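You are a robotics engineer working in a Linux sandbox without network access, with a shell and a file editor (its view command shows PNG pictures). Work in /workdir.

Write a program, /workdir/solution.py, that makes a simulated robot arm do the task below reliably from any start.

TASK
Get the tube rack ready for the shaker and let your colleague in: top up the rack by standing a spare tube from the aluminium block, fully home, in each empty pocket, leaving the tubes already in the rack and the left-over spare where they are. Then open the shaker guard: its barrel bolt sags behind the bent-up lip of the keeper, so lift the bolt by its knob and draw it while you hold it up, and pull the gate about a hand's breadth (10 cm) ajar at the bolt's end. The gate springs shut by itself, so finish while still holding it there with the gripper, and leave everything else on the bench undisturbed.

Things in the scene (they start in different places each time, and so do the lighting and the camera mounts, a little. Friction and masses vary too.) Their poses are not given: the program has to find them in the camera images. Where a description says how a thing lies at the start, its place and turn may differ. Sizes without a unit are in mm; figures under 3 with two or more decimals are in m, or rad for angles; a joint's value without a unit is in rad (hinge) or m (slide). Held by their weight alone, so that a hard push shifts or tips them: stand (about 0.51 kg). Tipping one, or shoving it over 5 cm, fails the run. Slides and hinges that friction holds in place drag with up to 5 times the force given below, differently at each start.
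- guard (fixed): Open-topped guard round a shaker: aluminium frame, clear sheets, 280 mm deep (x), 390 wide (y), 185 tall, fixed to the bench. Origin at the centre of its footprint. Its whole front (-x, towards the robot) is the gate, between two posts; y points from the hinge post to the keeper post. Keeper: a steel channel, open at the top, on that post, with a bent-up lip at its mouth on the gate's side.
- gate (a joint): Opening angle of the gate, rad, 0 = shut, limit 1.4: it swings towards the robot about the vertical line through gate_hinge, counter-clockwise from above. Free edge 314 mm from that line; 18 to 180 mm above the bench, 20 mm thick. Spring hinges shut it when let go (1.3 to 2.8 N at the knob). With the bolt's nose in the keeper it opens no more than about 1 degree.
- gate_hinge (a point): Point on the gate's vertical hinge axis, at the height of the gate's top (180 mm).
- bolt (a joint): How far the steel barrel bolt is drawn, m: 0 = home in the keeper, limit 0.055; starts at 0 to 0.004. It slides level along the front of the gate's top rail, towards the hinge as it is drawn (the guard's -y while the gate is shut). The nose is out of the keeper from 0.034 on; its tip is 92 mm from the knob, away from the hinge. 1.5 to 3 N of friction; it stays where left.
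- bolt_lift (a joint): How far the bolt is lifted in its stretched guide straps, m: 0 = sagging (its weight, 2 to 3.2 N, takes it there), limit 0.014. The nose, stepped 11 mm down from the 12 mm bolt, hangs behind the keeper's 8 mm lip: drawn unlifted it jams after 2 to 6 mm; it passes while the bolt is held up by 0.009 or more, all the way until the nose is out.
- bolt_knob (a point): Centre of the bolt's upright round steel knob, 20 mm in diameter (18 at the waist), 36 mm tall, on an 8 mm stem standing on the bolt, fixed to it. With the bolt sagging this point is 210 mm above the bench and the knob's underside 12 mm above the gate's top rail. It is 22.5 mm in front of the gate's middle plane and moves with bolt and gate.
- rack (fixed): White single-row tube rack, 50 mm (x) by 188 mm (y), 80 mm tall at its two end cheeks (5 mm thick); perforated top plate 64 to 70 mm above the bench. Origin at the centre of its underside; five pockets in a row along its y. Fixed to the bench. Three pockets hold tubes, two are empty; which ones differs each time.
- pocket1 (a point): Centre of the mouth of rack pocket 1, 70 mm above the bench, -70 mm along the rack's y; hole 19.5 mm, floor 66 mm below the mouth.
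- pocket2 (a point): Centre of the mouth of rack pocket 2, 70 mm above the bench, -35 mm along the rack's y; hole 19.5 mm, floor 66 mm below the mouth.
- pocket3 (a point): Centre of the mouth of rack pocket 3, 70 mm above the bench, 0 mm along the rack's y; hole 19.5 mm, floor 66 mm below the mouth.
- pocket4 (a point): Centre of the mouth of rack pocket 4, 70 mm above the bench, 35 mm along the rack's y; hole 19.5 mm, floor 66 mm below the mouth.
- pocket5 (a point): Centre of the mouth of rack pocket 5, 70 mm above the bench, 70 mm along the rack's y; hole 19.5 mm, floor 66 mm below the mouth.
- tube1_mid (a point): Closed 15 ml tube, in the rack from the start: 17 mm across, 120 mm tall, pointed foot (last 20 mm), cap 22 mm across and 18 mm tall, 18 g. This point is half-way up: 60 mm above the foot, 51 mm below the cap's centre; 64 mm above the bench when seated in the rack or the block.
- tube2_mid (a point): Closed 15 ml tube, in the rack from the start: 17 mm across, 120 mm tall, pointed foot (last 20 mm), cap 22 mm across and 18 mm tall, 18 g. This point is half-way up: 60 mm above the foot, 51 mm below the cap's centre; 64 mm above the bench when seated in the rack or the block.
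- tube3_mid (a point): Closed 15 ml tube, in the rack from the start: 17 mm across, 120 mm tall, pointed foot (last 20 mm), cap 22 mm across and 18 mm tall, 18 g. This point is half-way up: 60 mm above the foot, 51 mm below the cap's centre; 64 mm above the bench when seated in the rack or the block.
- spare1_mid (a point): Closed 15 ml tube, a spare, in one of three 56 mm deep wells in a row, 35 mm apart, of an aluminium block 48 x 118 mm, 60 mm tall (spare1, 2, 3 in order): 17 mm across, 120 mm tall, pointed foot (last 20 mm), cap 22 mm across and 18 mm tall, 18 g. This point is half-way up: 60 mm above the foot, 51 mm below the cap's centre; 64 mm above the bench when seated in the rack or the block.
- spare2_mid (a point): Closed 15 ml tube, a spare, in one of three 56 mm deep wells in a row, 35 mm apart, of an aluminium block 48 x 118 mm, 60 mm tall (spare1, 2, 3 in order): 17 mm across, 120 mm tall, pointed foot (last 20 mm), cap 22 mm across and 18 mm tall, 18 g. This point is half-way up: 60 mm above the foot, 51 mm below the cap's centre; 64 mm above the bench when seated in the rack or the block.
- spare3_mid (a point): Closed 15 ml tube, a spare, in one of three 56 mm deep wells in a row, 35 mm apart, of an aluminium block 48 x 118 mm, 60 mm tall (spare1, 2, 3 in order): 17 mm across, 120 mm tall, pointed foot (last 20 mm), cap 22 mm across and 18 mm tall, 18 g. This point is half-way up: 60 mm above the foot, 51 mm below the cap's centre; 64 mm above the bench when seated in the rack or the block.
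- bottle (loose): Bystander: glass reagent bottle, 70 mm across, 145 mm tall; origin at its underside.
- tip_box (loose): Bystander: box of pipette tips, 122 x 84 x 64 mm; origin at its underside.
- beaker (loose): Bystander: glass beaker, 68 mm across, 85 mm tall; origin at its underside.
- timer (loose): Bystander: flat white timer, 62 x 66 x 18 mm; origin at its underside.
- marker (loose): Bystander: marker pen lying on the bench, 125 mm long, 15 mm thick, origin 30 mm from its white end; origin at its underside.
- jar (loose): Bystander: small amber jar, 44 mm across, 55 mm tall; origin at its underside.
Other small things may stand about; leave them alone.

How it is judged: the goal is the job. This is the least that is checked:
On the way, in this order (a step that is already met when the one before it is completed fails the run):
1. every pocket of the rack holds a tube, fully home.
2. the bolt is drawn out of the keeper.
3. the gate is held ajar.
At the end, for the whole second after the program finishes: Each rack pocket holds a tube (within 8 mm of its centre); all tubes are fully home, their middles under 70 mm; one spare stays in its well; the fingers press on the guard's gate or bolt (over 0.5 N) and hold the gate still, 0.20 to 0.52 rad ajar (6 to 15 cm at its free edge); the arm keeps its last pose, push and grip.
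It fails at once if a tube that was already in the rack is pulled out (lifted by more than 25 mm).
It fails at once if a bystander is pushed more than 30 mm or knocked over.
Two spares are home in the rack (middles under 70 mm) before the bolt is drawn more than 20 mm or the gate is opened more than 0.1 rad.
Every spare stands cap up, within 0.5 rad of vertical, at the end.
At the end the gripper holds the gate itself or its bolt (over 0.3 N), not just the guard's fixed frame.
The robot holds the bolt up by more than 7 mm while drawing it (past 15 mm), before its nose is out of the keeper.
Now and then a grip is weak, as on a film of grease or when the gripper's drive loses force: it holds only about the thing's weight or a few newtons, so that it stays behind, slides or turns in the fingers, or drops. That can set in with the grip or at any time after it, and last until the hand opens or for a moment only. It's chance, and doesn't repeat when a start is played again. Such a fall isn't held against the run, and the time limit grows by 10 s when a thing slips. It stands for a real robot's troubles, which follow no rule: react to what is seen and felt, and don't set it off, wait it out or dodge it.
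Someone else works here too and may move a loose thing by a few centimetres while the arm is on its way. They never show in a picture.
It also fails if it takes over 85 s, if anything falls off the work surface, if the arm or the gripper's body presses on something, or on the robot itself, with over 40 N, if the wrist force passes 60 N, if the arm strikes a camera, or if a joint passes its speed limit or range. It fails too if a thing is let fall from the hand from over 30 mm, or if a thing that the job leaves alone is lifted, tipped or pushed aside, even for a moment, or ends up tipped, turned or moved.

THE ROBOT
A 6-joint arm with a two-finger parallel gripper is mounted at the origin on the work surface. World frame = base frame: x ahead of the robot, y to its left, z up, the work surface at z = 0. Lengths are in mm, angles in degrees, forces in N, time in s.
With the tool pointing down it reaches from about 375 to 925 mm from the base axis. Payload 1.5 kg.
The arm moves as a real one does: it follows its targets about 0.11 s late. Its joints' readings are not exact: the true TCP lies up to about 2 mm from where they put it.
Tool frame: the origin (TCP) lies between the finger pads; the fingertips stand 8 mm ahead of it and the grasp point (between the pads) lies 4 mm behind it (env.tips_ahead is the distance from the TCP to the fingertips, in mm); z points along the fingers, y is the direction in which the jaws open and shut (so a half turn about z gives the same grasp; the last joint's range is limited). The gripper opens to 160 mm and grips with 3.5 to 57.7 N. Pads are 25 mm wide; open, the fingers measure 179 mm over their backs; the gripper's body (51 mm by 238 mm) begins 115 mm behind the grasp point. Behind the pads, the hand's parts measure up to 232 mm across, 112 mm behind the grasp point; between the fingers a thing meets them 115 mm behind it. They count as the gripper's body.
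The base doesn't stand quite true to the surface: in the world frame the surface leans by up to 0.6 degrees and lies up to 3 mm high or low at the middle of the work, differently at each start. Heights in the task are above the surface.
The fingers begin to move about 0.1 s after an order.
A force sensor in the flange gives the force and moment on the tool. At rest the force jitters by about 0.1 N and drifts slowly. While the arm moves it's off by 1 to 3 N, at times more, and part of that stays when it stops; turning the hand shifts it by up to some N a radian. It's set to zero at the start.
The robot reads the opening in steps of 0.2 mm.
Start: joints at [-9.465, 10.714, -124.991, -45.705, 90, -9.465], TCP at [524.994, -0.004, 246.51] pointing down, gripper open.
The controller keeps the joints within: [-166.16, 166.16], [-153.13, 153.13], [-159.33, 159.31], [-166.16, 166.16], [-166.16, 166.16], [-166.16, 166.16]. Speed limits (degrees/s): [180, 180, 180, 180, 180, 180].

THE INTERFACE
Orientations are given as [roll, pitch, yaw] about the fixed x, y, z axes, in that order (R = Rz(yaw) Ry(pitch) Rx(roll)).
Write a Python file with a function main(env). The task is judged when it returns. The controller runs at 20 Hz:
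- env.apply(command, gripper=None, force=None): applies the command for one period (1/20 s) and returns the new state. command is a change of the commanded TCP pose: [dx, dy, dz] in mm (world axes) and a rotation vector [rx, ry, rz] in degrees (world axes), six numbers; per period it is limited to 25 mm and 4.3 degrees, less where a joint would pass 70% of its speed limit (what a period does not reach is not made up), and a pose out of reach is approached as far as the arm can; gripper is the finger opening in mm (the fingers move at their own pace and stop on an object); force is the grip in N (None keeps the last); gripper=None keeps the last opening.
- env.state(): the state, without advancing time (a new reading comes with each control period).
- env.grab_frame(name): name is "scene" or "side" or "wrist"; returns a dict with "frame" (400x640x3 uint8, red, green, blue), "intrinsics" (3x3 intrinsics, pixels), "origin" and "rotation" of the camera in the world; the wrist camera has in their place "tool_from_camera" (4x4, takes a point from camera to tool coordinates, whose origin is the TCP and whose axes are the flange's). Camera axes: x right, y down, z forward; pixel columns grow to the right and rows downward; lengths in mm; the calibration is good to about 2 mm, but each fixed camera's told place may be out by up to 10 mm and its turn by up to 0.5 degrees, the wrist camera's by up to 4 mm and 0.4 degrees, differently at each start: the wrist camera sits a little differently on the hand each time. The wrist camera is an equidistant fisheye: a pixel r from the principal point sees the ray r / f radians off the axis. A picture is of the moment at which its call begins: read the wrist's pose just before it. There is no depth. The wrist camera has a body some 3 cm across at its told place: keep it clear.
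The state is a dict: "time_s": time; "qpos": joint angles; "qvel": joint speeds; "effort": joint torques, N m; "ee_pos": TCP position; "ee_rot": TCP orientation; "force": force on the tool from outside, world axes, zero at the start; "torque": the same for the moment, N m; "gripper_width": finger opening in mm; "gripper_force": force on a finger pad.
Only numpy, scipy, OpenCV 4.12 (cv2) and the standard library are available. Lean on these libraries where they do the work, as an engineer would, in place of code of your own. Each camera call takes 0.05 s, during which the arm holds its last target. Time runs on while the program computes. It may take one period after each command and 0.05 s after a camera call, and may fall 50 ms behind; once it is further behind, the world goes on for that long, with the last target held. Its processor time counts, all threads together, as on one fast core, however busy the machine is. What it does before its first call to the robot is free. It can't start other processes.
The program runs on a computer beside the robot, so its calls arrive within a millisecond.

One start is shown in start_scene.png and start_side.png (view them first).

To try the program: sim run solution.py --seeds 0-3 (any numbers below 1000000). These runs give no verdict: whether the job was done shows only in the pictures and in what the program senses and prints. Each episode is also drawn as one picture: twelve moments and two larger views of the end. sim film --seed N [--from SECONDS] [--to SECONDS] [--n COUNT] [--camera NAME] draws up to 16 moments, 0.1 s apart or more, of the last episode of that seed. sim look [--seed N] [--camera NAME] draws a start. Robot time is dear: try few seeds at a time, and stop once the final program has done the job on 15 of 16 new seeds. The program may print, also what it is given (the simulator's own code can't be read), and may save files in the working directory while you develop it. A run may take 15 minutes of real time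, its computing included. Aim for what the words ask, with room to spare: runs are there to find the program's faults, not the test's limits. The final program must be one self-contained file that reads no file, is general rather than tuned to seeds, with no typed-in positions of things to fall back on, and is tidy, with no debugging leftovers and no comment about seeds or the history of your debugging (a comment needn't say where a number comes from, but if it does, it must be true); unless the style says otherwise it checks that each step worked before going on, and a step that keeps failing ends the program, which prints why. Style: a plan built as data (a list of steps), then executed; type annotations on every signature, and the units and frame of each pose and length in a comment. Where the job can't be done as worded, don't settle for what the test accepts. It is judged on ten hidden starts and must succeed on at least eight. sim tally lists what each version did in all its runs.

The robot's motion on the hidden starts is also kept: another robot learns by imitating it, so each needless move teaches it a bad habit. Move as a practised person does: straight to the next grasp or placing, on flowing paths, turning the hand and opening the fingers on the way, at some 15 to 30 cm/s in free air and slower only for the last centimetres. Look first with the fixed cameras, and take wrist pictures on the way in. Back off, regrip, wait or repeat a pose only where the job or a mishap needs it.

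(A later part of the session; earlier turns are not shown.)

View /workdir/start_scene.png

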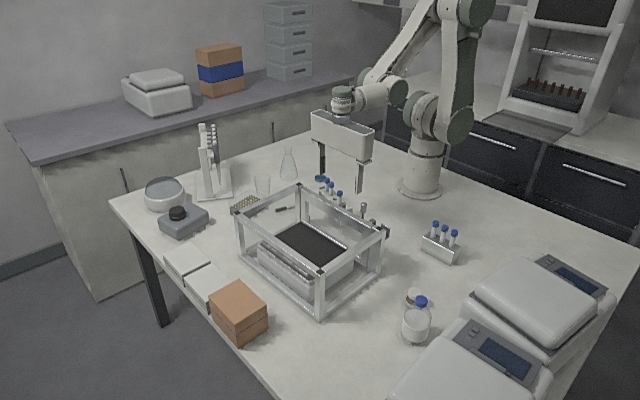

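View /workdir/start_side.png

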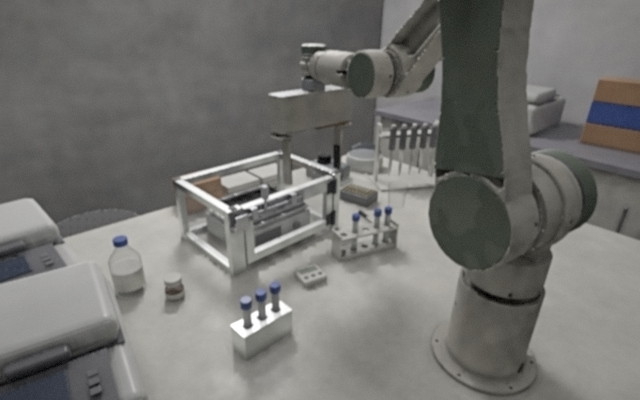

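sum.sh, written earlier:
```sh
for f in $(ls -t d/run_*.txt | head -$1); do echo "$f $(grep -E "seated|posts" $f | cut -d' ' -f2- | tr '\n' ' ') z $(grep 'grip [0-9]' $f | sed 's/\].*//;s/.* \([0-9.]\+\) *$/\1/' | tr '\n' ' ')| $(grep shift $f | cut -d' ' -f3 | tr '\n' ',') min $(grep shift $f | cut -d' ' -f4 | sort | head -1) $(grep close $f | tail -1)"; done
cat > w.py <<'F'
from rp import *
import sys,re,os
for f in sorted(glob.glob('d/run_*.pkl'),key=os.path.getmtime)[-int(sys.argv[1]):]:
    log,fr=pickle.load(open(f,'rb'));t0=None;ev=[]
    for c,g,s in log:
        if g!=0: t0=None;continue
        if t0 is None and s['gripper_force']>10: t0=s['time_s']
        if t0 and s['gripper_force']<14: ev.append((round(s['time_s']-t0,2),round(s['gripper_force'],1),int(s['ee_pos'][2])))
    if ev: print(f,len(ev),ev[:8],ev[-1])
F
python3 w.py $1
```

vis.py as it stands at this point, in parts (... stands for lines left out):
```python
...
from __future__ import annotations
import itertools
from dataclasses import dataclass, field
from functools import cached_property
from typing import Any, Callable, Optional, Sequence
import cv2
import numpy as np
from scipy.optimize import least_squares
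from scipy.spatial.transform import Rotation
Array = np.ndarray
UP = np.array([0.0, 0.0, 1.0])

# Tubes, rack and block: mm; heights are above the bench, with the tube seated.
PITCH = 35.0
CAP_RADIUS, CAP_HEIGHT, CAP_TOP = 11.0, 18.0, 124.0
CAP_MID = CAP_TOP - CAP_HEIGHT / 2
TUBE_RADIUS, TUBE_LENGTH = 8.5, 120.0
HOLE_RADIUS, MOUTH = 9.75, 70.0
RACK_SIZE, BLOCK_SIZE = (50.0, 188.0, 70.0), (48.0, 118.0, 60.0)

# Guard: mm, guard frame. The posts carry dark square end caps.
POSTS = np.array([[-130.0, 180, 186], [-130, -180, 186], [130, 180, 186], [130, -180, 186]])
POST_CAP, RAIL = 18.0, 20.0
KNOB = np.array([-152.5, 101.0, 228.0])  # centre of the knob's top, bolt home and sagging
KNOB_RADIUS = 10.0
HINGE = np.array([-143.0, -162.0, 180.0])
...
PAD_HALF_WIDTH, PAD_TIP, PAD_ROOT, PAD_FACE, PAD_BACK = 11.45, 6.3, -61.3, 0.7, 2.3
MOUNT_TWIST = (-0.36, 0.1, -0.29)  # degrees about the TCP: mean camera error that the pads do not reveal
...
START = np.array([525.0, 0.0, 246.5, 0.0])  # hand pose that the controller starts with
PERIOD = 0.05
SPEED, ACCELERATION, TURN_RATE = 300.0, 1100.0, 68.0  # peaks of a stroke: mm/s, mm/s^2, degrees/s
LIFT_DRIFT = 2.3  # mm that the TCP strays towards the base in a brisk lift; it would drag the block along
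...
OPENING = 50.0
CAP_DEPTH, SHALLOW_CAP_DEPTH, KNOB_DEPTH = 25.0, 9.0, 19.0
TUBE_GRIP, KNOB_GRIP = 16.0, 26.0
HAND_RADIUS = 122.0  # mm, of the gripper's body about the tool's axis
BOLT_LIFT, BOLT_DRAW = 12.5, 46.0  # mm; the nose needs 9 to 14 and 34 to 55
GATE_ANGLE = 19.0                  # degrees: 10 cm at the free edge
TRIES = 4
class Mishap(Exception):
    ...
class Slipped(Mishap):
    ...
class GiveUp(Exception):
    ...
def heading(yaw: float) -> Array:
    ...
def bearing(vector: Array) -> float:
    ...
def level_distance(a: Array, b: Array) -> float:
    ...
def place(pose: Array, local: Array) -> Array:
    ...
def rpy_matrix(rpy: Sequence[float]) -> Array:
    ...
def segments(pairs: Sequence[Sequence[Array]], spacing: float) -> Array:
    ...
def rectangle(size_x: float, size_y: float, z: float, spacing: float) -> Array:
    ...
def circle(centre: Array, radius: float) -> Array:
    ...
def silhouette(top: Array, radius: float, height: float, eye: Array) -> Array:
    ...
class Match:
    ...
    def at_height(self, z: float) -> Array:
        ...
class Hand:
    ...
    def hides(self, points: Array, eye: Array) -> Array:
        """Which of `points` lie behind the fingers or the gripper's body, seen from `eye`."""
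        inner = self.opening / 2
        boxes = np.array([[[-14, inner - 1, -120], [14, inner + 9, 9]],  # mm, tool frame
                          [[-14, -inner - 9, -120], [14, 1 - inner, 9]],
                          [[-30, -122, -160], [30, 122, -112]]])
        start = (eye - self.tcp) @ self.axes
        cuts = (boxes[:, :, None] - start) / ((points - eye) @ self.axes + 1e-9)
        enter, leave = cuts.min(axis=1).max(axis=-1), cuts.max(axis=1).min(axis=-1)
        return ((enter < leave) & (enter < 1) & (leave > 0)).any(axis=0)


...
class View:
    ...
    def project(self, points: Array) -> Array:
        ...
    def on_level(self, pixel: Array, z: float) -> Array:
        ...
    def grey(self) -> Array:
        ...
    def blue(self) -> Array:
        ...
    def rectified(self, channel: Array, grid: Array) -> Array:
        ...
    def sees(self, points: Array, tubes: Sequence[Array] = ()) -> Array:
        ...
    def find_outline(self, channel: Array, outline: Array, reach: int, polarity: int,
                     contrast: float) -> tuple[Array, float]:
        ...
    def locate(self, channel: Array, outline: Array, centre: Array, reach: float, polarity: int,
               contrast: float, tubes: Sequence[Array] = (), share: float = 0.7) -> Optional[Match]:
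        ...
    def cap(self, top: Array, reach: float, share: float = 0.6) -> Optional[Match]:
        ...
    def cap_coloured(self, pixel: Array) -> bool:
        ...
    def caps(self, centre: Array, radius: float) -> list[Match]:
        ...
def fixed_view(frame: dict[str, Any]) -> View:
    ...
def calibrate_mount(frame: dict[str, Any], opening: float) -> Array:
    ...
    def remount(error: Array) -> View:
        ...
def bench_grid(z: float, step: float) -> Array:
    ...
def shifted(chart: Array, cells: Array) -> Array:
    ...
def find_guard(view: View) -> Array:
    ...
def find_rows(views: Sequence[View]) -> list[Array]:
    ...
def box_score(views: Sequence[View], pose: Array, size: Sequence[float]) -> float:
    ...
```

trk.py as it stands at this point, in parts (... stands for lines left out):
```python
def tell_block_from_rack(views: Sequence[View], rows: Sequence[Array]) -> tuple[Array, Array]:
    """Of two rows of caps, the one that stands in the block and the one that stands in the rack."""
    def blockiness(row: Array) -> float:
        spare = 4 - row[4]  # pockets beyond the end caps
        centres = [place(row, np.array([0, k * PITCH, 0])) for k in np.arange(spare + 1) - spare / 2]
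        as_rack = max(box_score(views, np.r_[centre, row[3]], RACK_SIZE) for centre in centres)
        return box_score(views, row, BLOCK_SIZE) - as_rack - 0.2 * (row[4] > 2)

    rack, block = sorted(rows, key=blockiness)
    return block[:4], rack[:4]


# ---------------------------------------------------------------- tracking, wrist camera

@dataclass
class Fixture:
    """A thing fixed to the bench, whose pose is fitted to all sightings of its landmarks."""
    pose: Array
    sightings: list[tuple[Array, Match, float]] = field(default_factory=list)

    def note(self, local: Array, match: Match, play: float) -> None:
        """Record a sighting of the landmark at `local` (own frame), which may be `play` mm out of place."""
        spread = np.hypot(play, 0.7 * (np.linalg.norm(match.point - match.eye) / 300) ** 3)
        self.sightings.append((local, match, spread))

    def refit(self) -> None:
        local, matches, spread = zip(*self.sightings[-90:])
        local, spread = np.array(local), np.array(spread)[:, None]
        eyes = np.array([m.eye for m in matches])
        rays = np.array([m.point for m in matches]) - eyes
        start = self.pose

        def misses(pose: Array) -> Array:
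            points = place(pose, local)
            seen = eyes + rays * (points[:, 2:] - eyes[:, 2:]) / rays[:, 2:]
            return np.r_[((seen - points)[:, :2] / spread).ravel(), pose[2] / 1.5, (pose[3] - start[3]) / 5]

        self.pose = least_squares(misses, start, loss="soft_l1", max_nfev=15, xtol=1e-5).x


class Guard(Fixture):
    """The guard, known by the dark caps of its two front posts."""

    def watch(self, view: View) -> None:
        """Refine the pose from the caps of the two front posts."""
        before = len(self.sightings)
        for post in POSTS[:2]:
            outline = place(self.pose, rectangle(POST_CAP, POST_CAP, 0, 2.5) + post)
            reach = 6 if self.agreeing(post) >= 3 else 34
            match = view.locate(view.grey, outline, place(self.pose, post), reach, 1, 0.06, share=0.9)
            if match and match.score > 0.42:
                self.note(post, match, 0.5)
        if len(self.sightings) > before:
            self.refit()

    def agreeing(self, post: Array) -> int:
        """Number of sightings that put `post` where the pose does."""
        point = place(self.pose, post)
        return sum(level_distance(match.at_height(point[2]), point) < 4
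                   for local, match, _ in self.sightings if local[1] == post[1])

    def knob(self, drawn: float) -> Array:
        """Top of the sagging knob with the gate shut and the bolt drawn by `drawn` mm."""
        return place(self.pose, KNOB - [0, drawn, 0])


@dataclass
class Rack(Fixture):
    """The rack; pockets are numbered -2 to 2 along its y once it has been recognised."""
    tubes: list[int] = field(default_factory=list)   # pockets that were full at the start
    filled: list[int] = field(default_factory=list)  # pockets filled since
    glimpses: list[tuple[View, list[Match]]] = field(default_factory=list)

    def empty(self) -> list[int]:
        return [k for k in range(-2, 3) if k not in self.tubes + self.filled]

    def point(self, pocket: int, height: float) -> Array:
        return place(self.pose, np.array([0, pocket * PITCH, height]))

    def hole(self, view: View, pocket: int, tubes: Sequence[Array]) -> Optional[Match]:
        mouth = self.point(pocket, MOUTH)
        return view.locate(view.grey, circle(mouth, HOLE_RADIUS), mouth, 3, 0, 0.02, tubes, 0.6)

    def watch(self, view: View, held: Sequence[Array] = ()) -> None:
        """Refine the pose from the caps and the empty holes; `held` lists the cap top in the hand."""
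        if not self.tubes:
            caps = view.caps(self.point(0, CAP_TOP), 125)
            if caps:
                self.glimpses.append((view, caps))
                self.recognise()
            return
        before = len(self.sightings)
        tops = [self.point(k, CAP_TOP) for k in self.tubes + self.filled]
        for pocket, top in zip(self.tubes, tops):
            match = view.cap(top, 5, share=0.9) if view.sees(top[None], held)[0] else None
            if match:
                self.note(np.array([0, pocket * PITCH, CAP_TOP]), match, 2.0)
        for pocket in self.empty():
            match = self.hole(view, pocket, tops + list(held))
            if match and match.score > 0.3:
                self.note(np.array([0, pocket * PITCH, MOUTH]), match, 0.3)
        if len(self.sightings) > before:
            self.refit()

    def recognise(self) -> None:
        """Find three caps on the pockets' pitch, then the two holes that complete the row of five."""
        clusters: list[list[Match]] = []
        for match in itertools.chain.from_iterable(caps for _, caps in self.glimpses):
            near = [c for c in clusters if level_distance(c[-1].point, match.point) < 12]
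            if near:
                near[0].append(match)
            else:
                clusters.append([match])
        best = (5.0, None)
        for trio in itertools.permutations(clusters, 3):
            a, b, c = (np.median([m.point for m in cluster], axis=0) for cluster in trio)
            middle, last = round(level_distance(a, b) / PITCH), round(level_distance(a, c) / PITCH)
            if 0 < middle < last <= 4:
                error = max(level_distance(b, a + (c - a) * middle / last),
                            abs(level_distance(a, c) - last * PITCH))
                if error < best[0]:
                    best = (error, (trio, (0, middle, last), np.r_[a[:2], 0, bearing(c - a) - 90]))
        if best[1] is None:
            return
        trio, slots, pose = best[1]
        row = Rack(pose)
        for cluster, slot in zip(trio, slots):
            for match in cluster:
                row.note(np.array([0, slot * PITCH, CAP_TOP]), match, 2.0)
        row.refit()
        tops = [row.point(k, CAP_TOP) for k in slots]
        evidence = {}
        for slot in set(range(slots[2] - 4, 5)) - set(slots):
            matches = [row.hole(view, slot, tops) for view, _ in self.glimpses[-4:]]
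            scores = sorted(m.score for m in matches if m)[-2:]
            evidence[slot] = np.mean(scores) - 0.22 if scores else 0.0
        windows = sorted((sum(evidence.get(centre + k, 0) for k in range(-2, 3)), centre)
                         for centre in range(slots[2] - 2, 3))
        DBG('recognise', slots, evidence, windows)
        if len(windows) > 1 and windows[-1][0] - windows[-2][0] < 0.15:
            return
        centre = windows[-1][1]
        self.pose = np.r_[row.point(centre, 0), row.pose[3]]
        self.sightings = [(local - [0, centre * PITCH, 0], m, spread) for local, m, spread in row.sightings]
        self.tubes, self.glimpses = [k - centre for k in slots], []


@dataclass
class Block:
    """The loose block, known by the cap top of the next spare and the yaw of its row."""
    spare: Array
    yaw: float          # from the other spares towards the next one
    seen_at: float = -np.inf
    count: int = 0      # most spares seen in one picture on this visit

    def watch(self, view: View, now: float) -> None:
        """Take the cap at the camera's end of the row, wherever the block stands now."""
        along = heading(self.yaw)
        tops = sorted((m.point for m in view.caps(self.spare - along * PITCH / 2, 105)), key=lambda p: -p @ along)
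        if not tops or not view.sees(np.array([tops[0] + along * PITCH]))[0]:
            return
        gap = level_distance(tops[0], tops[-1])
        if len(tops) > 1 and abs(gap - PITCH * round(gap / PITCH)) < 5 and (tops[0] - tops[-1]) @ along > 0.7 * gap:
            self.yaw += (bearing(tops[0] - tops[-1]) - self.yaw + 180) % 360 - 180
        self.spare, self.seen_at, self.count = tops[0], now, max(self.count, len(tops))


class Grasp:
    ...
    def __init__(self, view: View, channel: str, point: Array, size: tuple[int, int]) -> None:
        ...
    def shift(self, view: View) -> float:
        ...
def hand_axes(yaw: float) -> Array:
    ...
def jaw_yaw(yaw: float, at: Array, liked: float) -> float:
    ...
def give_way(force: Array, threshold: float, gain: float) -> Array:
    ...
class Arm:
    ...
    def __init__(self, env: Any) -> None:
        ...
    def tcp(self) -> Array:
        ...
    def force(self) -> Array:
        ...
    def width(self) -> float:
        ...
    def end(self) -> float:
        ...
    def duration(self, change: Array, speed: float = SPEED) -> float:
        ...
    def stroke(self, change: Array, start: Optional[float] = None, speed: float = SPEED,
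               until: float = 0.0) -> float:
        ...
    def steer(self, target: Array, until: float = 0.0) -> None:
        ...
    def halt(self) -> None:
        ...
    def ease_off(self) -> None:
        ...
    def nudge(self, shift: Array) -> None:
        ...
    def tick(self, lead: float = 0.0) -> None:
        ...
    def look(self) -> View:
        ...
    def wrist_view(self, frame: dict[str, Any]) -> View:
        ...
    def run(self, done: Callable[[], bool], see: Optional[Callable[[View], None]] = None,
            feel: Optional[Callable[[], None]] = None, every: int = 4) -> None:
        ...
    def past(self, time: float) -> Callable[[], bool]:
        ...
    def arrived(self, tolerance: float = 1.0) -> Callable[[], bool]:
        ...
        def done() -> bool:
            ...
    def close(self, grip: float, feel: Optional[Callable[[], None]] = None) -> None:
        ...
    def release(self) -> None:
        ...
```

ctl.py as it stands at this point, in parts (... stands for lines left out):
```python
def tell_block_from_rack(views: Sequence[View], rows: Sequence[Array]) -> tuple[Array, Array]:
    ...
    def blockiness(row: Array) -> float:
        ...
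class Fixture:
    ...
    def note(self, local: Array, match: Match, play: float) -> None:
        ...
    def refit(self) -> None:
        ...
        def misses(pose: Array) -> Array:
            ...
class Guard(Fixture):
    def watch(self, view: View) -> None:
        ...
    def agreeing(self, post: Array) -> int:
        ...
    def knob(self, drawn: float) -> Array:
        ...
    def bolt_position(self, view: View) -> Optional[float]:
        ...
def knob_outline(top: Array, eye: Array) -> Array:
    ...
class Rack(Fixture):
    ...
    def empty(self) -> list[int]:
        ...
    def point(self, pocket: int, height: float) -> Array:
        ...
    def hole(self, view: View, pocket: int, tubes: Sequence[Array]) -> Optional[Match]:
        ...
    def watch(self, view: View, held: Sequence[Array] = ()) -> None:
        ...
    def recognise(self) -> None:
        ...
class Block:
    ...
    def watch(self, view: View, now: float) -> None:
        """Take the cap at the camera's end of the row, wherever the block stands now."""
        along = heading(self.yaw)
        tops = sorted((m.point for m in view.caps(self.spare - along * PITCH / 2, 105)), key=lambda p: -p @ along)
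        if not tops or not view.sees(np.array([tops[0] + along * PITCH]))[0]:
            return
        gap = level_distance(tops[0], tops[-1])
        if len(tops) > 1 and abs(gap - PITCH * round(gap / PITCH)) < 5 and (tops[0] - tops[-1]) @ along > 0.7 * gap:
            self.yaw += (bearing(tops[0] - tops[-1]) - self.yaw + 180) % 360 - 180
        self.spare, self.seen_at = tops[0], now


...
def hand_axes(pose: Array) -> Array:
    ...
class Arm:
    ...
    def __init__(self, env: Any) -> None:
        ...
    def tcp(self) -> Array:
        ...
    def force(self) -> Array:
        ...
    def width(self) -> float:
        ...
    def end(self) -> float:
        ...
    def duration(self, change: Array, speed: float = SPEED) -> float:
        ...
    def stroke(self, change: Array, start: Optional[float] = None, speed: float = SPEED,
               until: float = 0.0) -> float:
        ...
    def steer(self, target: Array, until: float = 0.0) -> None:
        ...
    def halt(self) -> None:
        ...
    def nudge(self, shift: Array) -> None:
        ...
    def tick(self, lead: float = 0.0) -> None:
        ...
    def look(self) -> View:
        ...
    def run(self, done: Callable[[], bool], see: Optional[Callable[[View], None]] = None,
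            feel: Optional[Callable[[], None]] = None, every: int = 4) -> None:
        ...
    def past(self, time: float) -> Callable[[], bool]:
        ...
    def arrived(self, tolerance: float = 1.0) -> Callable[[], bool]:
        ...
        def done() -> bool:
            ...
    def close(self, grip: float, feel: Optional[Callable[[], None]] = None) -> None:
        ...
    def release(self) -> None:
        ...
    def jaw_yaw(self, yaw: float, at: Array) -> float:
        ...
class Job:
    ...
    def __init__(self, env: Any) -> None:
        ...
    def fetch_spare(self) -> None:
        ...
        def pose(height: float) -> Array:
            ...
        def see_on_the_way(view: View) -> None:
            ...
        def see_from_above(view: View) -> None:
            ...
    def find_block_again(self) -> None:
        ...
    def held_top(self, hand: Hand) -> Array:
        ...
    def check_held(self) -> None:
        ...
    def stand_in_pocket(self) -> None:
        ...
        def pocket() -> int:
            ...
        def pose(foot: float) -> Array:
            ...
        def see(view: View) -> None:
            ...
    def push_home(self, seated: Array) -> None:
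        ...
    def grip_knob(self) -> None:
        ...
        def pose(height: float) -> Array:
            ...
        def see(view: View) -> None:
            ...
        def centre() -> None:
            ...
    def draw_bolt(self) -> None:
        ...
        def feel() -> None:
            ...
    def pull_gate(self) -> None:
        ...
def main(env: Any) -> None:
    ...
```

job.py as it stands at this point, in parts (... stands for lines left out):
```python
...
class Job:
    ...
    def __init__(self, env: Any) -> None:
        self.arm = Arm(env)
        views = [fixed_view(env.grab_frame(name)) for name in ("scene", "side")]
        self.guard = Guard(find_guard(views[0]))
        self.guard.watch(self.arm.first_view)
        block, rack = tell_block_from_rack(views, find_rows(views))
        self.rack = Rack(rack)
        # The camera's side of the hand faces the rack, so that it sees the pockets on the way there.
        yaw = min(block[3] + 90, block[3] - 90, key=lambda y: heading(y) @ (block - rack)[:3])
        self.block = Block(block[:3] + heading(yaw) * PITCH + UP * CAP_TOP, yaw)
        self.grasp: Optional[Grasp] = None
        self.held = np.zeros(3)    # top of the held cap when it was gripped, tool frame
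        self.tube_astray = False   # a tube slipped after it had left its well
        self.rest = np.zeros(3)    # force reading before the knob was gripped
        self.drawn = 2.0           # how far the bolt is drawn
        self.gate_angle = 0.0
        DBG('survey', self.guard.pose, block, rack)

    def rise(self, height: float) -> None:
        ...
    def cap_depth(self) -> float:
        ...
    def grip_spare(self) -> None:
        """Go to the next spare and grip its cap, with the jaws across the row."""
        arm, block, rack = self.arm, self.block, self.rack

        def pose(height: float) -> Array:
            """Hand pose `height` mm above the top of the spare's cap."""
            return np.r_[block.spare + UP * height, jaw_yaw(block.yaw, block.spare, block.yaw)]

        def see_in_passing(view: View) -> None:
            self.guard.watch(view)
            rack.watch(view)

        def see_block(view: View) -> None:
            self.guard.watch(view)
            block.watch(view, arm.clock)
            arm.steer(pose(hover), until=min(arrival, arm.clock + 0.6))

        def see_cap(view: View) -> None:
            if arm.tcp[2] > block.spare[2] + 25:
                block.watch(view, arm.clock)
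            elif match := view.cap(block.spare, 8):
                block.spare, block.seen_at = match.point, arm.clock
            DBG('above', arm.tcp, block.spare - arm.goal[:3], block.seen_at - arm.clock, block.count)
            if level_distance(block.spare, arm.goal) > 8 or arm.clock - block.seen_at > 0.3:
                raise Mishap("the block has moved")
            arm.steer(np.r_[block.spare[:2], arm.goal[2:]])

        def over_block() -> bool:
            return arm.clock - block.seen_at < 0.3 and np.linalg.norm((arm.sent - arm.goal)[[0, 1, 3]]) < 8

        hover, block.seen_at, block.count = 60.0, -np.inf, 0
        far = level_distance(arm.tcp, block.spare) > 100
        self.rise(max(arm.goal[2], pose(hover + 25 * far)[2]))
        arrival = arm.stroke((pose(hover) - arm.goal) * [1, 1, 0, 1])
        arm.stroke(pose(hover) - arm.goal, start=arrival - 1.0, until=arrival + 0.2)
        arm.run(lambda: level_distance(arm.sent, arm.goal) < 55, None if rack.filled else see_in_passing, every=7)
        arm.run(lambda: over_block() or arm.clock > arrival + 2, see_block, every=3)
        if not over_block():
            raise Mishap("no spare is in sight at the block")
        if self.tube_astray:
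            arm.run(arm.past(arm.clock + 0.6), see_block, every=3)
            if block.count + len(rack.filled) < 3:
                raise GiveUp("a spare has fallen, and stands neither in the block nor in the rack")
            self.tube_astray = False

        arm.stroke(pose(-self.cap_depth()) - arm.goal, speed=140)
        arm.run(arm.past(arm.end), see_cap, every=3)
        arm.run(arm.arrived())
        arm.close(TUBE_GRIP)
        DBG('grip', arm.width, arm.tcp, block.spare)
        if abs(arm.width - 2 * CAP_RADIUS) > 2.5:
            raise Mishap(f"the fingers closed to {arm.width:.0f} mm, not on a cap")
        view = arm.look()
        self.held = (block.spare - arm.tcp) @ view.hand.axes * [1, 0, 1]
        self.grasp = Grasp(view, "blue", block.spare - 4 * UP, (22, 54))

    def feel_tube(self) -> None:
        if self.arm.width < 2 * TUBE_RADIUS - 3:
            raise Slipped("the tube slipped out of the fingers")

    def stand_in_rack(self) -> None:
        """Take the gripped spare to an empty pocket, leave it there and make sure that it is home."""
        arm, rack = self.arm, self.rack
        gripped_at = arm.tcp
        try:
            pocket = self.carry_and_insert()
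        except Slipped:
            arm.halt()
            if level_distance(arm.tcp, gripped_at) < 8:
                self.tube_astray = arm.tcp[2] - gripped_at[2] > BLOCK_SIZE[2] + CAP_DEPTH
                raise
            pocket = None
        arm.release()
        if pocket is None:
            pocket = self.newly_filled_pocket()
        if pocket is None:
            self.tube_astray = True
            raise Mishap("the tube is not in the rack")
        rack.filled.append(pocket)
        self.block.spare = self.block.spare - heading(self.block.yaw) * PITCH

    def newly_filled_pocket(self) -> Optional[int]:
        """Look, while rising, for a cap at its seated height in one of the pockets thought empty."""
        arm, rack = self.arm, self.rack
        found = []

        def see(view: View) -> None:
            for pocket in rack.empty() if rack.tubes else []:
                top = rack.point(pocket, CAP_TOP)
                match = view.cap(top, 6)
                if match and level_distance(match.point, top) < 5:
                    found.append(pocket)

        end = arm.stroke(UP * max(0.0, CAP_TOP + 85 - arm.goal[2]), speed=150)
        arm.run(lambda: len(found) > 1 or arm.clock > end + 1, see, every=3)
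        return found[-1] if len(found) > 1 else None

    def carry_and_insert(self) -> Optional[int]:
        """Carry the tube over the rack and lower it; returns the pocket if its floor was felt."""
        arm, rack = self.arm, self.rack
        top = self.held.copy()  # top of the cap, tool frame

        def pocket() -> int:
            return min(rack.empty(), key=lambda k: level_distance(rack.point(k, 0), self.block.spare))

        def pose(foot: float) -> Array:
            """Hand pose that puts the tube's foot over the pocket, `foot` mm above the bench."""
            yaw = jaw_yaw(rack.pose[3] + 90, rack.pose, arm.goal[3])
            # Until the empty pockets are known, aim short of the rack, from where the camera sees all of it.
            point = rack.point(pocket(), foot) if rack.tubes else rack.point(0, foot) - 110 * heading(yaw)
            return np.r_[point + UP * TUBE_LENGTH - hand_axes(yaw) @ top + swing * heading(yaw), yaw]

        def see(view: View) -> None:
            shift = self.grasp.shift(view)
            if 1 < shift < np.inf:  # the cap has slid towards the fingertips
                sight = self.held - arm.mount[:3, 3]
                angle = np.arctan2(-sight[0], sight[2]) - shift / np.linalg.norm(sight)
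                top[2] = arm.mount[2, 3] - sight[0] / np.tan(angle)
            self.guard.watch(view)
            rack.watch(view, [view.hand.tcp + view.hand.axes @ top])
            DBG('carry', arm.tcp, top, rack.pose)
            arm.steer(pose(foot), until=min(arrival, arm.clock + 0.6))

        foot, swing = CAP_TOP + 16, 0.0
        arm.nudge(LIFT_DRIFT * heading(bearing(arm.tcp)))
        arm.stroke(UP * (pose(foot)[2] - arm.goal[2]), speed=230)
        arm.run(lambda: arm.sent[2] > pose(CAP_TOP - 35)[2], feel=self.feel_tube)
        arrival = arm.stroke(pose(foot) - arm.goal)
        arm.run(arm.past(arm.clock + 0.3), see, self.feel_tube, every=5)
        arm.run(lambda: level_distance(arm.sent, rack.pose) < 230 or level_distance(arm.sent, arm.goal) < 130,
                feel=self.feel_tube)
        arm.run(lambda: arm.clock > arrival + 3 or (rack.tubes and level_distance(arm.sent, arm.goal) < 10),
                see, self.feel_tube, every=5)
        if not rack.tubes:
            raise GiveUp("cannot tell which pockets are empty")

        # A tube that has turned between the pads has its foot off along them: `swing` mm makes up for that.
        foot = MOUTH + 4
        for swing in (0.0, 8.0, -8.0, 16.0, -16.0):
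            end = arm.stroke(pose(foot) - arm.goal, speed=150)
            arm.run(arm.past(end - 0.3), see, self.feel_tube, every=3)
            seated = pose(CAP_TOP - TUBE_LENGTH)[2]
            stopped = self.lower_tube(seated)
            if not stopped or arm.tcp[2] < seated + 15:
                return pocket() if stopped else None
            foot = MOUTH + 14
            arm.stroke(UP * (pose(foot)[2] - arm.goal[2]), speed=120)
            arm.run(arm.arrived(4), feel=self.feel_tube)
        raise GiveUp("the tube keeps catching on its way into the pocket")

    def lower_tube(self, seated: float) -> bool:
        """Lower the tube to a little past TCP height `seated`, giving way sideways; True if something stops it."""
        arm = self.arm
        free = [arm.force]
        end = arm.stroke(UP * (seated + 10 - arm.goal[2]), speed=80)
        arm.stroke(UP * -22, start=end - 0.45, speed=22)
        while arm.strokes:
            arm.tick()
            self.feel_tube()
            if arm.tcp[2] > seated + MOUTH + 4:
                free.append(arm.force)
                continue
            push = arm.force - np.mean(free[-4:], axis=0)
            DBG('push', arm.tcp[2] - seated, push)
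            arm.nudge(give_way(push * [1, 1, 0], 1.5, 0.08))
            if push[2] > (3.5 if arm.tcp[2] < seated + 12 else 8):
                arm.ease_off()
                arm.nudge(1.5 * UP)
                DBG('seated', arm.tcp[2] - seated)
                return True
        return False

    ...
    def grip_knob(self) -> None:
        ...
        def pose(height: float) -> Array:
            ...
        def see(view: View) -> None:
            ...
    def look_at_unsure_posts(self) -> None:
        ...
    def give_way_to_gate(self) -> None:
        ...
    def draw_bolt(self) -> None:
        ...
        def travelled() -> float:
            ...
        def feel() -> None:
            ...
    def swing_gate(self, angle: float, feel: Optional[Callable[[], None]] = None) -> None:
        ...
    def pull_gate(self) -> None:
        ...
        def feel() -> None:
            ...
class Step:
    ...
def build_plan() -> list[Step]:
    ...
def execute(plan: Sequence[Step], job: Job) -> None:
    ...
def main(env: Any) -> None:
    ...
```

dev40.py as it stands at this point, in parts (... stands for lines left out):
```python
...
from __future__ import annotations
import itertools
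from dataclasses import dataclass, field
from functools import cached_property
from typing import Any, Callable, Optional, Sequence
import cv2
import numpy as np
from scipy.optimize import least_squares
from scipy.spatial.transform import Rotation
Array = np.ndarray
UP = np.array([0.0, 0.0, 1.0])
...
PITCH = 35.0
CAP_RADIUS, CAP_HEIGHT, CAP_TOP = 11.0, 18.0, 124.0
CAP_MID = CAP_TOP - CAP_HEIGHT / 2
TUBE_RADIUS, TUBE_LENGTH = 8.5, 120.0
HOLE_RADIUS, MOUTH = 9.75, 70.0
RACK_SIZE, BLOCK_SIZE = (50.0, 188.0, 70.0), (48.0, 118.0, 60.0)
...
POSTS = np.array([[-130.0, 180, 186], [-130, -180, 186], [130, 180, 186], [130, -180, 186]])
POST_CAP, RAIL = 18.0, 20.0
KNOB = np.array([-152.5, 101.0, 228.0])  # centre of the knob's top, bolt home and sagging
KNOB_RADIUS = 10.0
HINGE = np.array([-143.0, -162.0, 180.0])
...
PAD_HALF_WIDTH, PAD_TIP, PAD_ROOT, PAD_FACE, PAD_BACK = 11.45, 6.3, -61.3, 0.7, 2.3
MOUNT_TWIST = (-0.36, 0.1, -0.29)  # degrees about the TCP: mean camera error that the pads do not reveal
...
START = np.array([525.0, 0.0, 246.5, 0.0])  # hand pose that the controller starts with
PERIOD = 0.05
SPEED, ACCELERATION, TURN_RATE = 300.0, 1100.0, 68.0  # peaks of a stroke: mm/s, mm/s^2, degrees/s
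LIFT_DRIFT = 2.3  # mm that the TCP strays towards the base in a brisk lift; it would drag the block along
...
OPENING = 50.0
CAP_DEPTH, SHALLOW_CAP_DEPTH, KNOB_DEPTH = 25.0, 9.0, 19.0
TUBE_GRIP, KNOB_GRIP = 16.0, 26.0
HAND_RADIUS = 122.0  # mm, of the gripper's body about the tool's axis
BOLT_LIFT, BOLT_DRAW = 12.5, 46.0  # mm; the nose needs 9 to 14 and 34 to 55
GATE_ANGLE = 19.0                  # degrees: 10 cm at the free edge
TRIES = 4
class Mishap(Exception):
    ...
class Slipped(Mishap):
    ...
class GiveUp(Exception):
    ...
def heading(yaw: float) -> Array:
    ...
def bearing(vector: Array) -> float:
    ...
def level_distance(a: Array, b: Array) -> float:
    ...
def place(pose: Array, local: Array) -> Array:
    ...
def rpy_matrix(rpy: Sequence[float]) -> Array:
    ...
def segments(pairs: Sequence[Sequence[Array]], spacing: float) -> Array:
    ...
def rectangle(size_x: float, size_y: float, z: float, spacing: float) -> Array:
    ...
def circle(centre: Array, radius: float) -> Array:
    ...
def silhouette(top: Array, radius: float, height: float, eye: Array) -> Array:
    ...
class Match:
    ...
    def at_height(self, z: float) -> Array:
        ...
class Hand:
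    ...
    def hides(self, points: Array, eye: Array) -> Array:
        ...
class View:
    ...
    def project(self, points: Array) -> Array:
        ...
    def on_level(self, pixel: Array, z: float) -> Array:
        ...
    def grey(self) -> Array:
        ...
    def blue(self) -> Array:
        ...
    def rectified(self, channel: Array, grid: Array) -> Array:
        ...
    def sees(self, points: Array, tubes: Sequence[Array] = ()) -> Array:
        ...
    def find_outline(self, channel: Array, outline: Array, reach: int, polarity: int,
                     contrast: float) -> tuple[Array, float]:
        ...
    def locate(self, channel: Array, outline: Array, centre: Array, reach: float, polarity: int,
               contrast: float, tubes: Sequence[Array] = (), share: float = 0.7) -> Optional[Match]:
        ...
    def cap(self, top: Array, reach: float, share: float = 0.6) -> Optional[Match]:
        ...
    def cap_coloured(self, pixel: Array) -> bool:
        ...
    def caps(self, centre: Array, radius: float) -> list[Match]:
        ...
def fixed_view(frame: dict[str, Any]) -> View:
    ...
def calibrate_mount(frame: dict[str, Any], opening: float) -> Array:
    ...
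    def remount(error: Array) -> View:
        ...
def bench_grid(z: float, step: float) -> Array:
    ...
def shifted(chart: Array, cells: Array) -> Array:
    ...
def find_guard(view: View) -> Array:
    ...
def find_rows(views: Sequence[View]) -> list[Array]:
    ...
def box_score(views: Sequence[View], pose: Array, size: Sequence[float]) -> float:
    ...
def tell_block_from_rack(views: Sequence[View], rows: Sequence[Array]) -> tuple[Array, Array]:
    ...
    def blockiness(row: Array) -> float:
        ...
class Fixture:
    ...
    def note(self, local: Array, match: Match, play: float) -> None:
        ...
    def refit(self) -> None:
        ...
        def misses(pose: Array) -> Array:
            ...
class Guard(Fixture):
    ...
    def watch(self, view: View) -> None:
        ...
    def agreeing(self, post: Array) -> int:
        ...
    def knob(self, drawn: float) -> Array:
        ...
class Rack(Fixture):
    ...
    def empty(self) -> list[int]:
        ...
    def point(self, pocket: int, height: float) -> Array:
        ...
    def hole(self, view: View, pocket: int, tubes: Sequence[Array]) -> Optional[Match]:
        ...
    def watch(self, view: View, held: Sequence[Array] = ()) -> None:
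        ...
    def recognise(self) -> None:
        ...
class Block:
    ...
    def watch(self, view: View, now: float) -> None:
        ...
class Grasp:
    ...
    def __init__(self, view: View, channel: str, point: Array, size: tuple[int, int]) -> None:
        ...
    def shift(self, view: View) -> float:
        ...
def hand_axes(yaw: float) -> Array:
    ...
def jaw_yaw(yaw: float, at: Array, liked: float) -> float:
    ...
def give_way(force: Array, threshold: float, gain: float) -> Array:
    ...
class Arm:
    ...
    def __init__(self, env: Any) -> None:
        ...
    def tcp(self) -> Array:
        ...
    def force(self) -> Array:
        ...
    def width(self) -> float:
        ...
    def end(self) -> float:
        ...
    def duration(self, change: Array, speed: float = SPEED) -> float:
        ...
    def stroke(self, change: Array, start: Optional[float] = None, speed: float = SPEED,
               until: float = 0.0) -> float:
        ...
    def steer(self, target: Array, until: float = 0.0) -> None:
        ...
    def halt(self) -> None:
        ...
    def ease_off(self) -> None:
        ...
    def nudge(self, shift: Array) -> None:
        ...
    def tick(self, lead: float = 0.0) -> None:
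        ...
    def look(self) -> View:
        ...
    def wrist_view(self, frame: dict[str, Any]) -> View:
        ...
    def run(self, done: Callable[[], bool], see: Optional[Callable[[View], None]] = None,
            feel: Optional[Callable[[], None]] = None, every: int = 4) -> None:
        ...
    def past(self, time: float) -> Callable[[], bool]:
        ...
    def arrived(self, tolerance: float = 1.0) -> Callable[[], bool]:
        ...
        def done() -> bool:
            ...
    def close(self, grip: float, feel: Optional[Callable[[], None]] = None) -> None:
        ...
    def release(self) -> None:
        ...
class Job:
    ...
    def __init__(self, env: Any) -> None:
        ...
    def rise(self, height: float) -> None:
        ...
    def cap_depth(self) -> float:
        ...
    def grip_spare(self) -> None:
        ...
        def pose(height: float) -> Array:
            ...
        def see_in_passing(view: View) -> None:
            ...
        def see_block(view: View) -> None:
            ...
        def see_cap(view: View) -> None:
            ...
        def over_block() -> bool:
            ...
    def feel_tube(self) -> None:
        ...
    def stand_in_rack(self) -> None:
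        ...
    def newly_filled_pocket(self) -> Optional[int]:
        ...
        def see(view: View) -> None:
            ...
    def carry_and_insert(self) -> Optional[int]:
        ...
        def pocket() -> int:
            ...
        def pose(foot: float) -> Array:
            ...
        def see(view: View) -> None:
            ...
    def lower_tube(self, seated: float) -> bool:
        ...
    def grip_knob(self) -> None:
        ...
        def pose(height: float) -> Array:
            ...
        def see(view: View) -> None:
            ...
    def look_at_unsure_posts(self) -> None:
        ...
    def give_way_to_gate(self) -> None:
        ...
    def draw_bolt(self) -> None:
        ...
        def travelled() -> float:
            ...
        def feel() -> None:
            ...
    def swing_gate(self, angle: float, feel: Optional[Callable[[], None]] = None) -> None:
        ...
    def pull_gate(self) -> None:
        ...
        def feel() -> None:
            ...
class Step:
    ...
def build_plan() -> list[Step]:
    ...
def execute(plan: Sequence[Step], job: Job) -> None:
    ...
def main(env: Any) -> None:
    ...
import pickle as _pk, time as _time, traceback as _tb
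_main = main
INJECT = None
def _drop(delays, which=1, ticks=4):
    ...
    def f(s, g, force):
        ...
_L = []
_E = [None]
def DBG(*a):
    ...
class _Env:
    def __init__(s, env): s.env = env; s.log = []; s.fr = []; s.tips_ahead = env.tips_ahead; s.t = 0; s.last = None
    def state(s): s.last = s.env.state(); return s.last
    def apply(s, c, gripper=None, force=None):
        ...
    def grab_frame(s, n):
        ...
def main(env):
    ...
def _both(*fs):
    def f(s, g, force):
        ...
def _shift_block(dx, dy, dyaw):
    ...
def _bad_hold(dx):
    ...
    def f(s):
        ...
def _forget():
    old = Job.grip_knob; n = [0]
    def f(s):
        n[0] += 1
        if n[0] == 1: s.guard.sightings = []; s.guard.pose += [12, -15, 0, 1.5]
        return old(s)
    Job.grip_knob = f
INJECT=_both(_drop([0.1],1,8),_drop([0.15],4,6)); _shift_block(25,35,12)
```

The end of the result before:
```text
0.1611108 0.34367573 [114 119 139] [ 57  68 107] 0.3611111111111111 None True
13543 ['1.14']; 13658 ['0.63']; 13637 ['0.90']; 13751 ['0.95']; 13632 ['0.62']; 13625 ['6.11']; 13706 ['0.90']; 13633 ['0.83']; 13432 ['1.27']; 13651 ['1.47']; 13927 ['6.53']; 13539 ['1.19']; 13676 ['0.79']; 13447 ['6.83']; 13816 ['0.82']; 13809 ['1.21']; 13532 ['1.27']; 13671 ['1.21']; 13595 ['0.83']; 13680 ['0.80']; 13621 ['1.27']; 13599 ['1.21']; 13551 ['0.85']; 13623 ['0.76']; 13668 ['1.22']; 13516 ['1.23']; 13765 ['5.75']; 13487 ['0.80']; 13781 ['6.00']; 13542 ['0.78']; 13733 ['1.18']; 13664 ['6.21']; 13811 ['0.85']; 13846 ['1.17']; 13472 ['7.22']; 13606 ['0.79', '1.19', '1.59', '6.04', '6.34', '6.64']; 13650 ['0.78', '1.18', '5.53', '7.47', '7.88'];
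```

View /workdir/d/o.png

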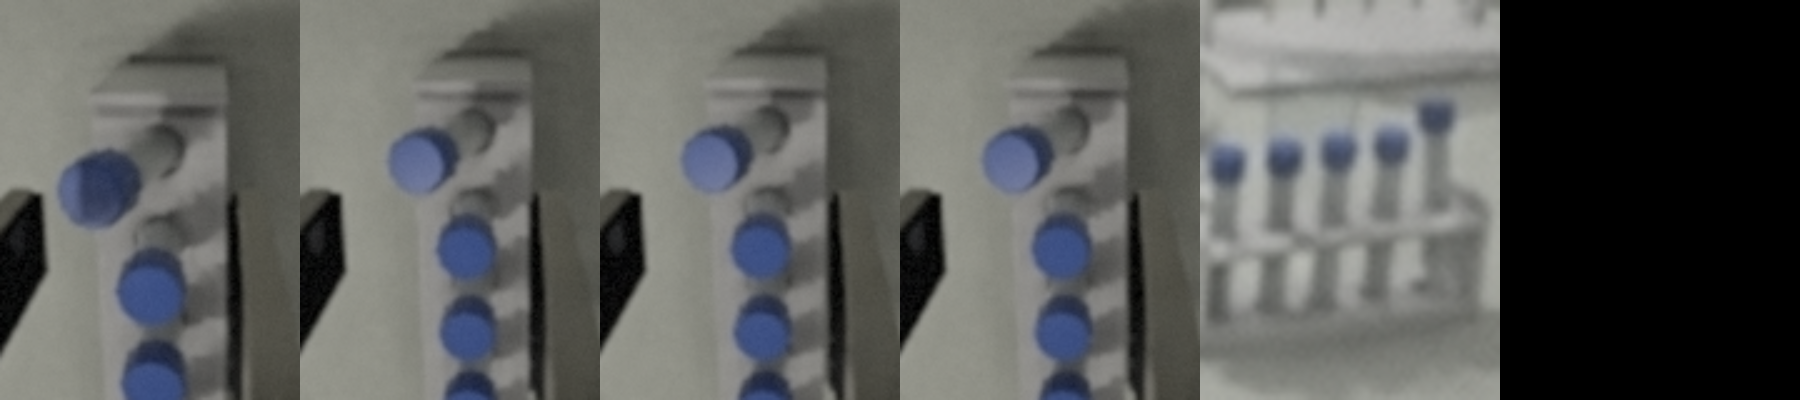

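```bash
cd /workdir; python3 - <<'E'
s=open('vis.py').read()
s=s.replace("[[-30, -122, -160], [30, 122, -112]]","[[-22, -122, -160], [22, 122, -116]]")
s=s.replace("HOLE_RADIUS, MOUTH = 9.75, 70.0\n","HOLE_RADIUS, MOUTH = 9.75, 70.0\nPERCH = 16.0  # how much too high a tube stands when its foot has missed the hole in the rack's lower plate\n")
open('vis.py','w').write(s)

s=open('trk.py').read()
s=s.replace("    count: int = 0      # most spares seen in one picture on this visit\n","")
s=s.replace("self.spare, self.seen_at, self.count = tops[0], now, max(self.count, len(tops))","self.spare, self.seen_at = tops[0], now")
open('trk.py','w').write(s)

s=open('job.py').read()
def rep(a,b):
    global s
    assert a in s,a
    s=s.replace(a,b)
rep("        self.tube_astray = False   # a tube slipped after it had left its well\n","        self.taken_from: Optional[Array] = None  # cap top of a spare that was gripped but is not yet in the rack\n")
rep(", block.count)",")")
rep("hover, block.seen_at, block.count = 60.0, -np.inf, 0","hover, block.seen_at = 60.0, -np.inf")
rep("""        arm.run(lambda: level_distance(arm.sent, arm.goal) < 55, None if rack.filled else see_in_passing, every=7)
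""","""        arm.run(lambda: rack.tubes or arm.clock > arrival - 0.9, see_in_passing)
        arm.run(lambda: level_distance(arm.sent, arm.goal) < 55)
""")
a=s.index("        if self.tube_astray:");b=s.index("        arm.stroke(pose(-self.cap_depth())")
s=s[:a]+"""        if self.taken_from is not None and level_distance(block.spare, self.taken_from) > PITCH / 2:
            raise GiveUp("a spare has fallen, and stands neither in its well nor in the rack")

"""+s[b:]
rep("""        view = arm.look()
        self.held =""","""        view, self.taken_from = arm.look(), block.spare
        self.held =""")
a=s.index("    def stand_in_rack");b=s.index("    def carry_and_insert")
s=s[:a]+'''    def stand_in_rack(self) -> None:
        """Take the gripped spare to an empty pocket, leave it there and make sure that it is home."""
        arm, rack = self.arm, self.rack
        try:
            self.carry_and_insert()
        except Slipped:
            arm.halt()
            if level_distance(arm.tcp, rack.pose) > 200:
                raise
        for _ in range(TRIES):
            pocket, cap = self.let_go_and_look()
            if level_distance(cap.point, rack.point(pocket, CAP_TOP)) < 4.5:
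                rack.filled.append(pocket)
                self.taken_from = None
                self.block.spare = self.block.spare - heading(self.block.yaw) * PITCH
                return
            print("Seating a tube that leans in its pocket.")
            self.reseat(pocket, cap.at_height(rack.point(pocket, CAP_TOP + PERCH)[2]))
        raise GiveUp("a tube will not go fully home in its pocket")

    def let_go_and_look(self) -> tuple[int, Match]:
        """Open and rise; returns the pocket, so far empty, over which a cap now shows, and that cap."""
        arm, rack = self.arm, self.rack
        found: list[tuple[int, Match]] = []

        def see(view: View) -> None:
            for pocket in rack.empty() if rack.tubes else []:
                top = rack.point(pocket, CAP_TOP)
                match = view.cap(top, 4) or next(iter(view.caps(top, 24)), None)
                if match:
                    DBG('home', arm.tcp, match.point - top, match.score)
                    found.append((pocket, match))

        arm.release()
        if arm.tcp[2] > CAP_TOP + 12:  # the tube came down by itself: it needs time to settle
            arm.run(arm.past(arm.clock + 0.4))
        end = arm.stroke(UP * max(0.0, CAP_TOP + 85 - arm.goal[2]))
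        arm.run(lambda: found or arm.clock > end + 0.6, see, every=3)
        if not found:
            raise Mishap("the tube is not in the rack")
        return found[0]

    def reseat(self, pocket: int, top: Array) -> None:
        """Grip the leaning tube whose cap top is at `top`, bring it upright and lower it again."""
        arm, rack = self.arm, self.rack
        upright = rack.point(pocket, CAP_TOP + PERCH - SHALLOW_CAP_DEPTH)
        yaw = jaw_yaw(rack.pose[3] + 90, upright, arm.goal[3])
        lean = heading(yaw) * ((top - upright) @ heading(yaw))  # closing takes out the lean across the row
        arm.opening = OPENING + 12
        arm.stroke((np.r_[upright + lean, yaw] - arm.goal) * [1, 1, 0, 1])
        arm.stroke(UP * (upright[2] - arm.goal[2]), start=arm.end - 0.2, speed=120)
        arm.run(arm.arrived())
        arm.close(TUBE_GRIP / 2)
        arm.run(arm.past(arm.stroke(2 * UP - lean, speed=40)))
        if arm.width > 2 * TUBE_RADIUS - 3:
            self.lower_tube(upright[2] - PERCH)

'''+s[b:]
rep('''    def carry_and_insert(self) -> Optional[int]:
        """Carry the tube over the rack and lower it; returns the pocket if its floor was felt."""''','''    def carry_and_insert(self) -> None:
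        """Carry the tube to the nearest empty pocket and lower it to the floor."""''')
rep("""            # Until the empty pockets are known, aim short of the rack, from where the camera sees all of it.
            point = rack.point(pocket(), foot) if rack.tubes else rack.point(0, foot) - 110 * heading(yaw)
""","""            point = rack.point(pocket(), foot) if rack.tubes else rack.point(0, foot) - short * heading(yaw)
""")
rep("            if 1 < shift < np.inf:  # the cap has slid towards the fingertips","            if -1.5 < shift < np.inf:  # a shift this way means that the cap has slid towards the fingertips")
rep("np.arctan2(-sight[0], sight[2]) - shift / np.linalg.norm(sight)","np.arctan2(-sight[0], sight[2]) - shift * (shift > 1) / np.linalg.norm(sight)")
rep("foot, swing = CAP_TOP + 16, 0.0","foot, swing, short = CAP_TOP + 16, 0.0, 45.0")
a=s.index("        arm.run(lambda: arm.clock > arrival + 3");b=s.index("        # A tube that has turned")
s=s[:a]+'''        arm.run(lambda: rack.tubes or arm.clock > arrival, see, self.feel_tube, every=3)
        short = 120.0  # if the empty pockets are still unknown, go to where the camera sees the whole rack
        arm.run(lambda: rack.tubes or arm.clock > arrival + 2, see, self.feel_tube)
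        if not rack.tubes:
            raise GiveUp("cannot tell which pockets are empty")
        arm.run(lambda: level_distance(arm.sent, arm.goal) < 10, see, self.feel_tube, every=5)

'''+s[b:]
rep("""            stopped = self.lower_tube(seated)
            if not stopped or arm.tcp[2] < seated + 15:
                return pocket() if stopped else None
""","""            self.lower_tube(seated)
            if arm.tcp[2] < seated + 11:
                return
""")
rep('''-> bool:
        """Lower the tube to a little past TCP height `seated`, giving way sideways; True if something stops it."""''','''-> None:
        """Lower the tube, giving way sideways, until something stops it or the TCP is well past height `seated`."""''')
rep("""                return True
        return False
""","""                return
""")
rep("seated + 12 else 8","seated + 11 else 8")
open('job.py','w').write(s)
E
b(){ (cat vis.py trk.py job.py harness.py inj.py; echo "$2") > dev$1.py; sim run dev$1.py --seeds $1 | grep -v "^1 run"; }
b 40 "INJECT=_both(_drop([0.1],1,8),_drop([0.15],4,6)); _shift_block(25,35,12)"
b 41 "INJECT=_both(_drop([3.55],2,6),_drop([0.65],4,14)); _shift_block(-20,-40,-12)"
bash sum.sh 2; grep home $(ls -t d/run_*.txt | head -2)
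```

```text
seed 40: ran (28.52 s, 0.28 s of it while the program computed)
  peaks (forces smoothed over 0.04 s; joint_speed as a share of its limit): {'wrist_N': 19.79, 'joint_speed': 0.56}
  printed:
    inject 0.1 3.875
    Trying again to stand the first spare in the rack: the tube slipped out of the fingers.
    inject 0.15 22.625
    Trying again to lift and draw the bolt: the knob did not come up with the fingers.
    The rack is full and the gate is held ajar.
    tag 13846_7882 t 27.075
seed 40 drawn, picture: /workdir/pics/film_51_40.png
seed 41: ran (30.82 s, 0.28 s of it while the program computed)
  peaks (forces smoothed over 0.04 s; joint_speed as a share of its limit): {'wrist_N': 9.85, 'joint_speed': 0.57}
  printed:
    inject 3.55 17.675
    Seating a tube that leans in its pocket.
    The rack is full and the gate is held ajar.
    tag 13472_7652 t 29.375
seed 41 drawn, picture: /workdir/pics/film_52_41.png
d/run_13472_7652.txt seated -0.19 seated 7.98 posts [12, 4]  z 99.32 99.28 | 0,0,0,0,0,0,0,0,0,0,0,0,0,-5,3,17,0,0,0, min 0.21 26.12 close 19.60 [0.64 0.21 0.02]
d/run_13846_7882.txt seated -0.89 seated -0.96 posts [11, 10] posts [11, 10]  z 99.3 99.21 99.39 | 0,-1,-1,-1,-1,-1,-1,-1,-2,-2,-2,-2,6,0,0,0, min 0.82 23.88 close 19.60 [ 1.02  0.26 -0.06]
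d/run_13472_7652.txt:10.12 home [ 429.8  -179.14  105.15] [-0.22 -1.12  0.  ] 0.55
d/run_13472_7652.txt:19.12 home [ 369.05 -304.75  177.24] [-17.69  -8.02  -0.  ] 0.59
d/run_13472_7652.txt:22.27 home [ 368.83 -304.25  128.58] [-1.64 -2.16  0.  ] 0.58
d/run_13846_7882.txt:10.88 home [414.53 -79.78 102.26] [-1.04  3.04  0.  ] 0.52
d/run_13846_7882.txt:19.23 home [ 416.09 -184.76  103.  ] [-0.69  2.18 -0.  ] 0.54
```

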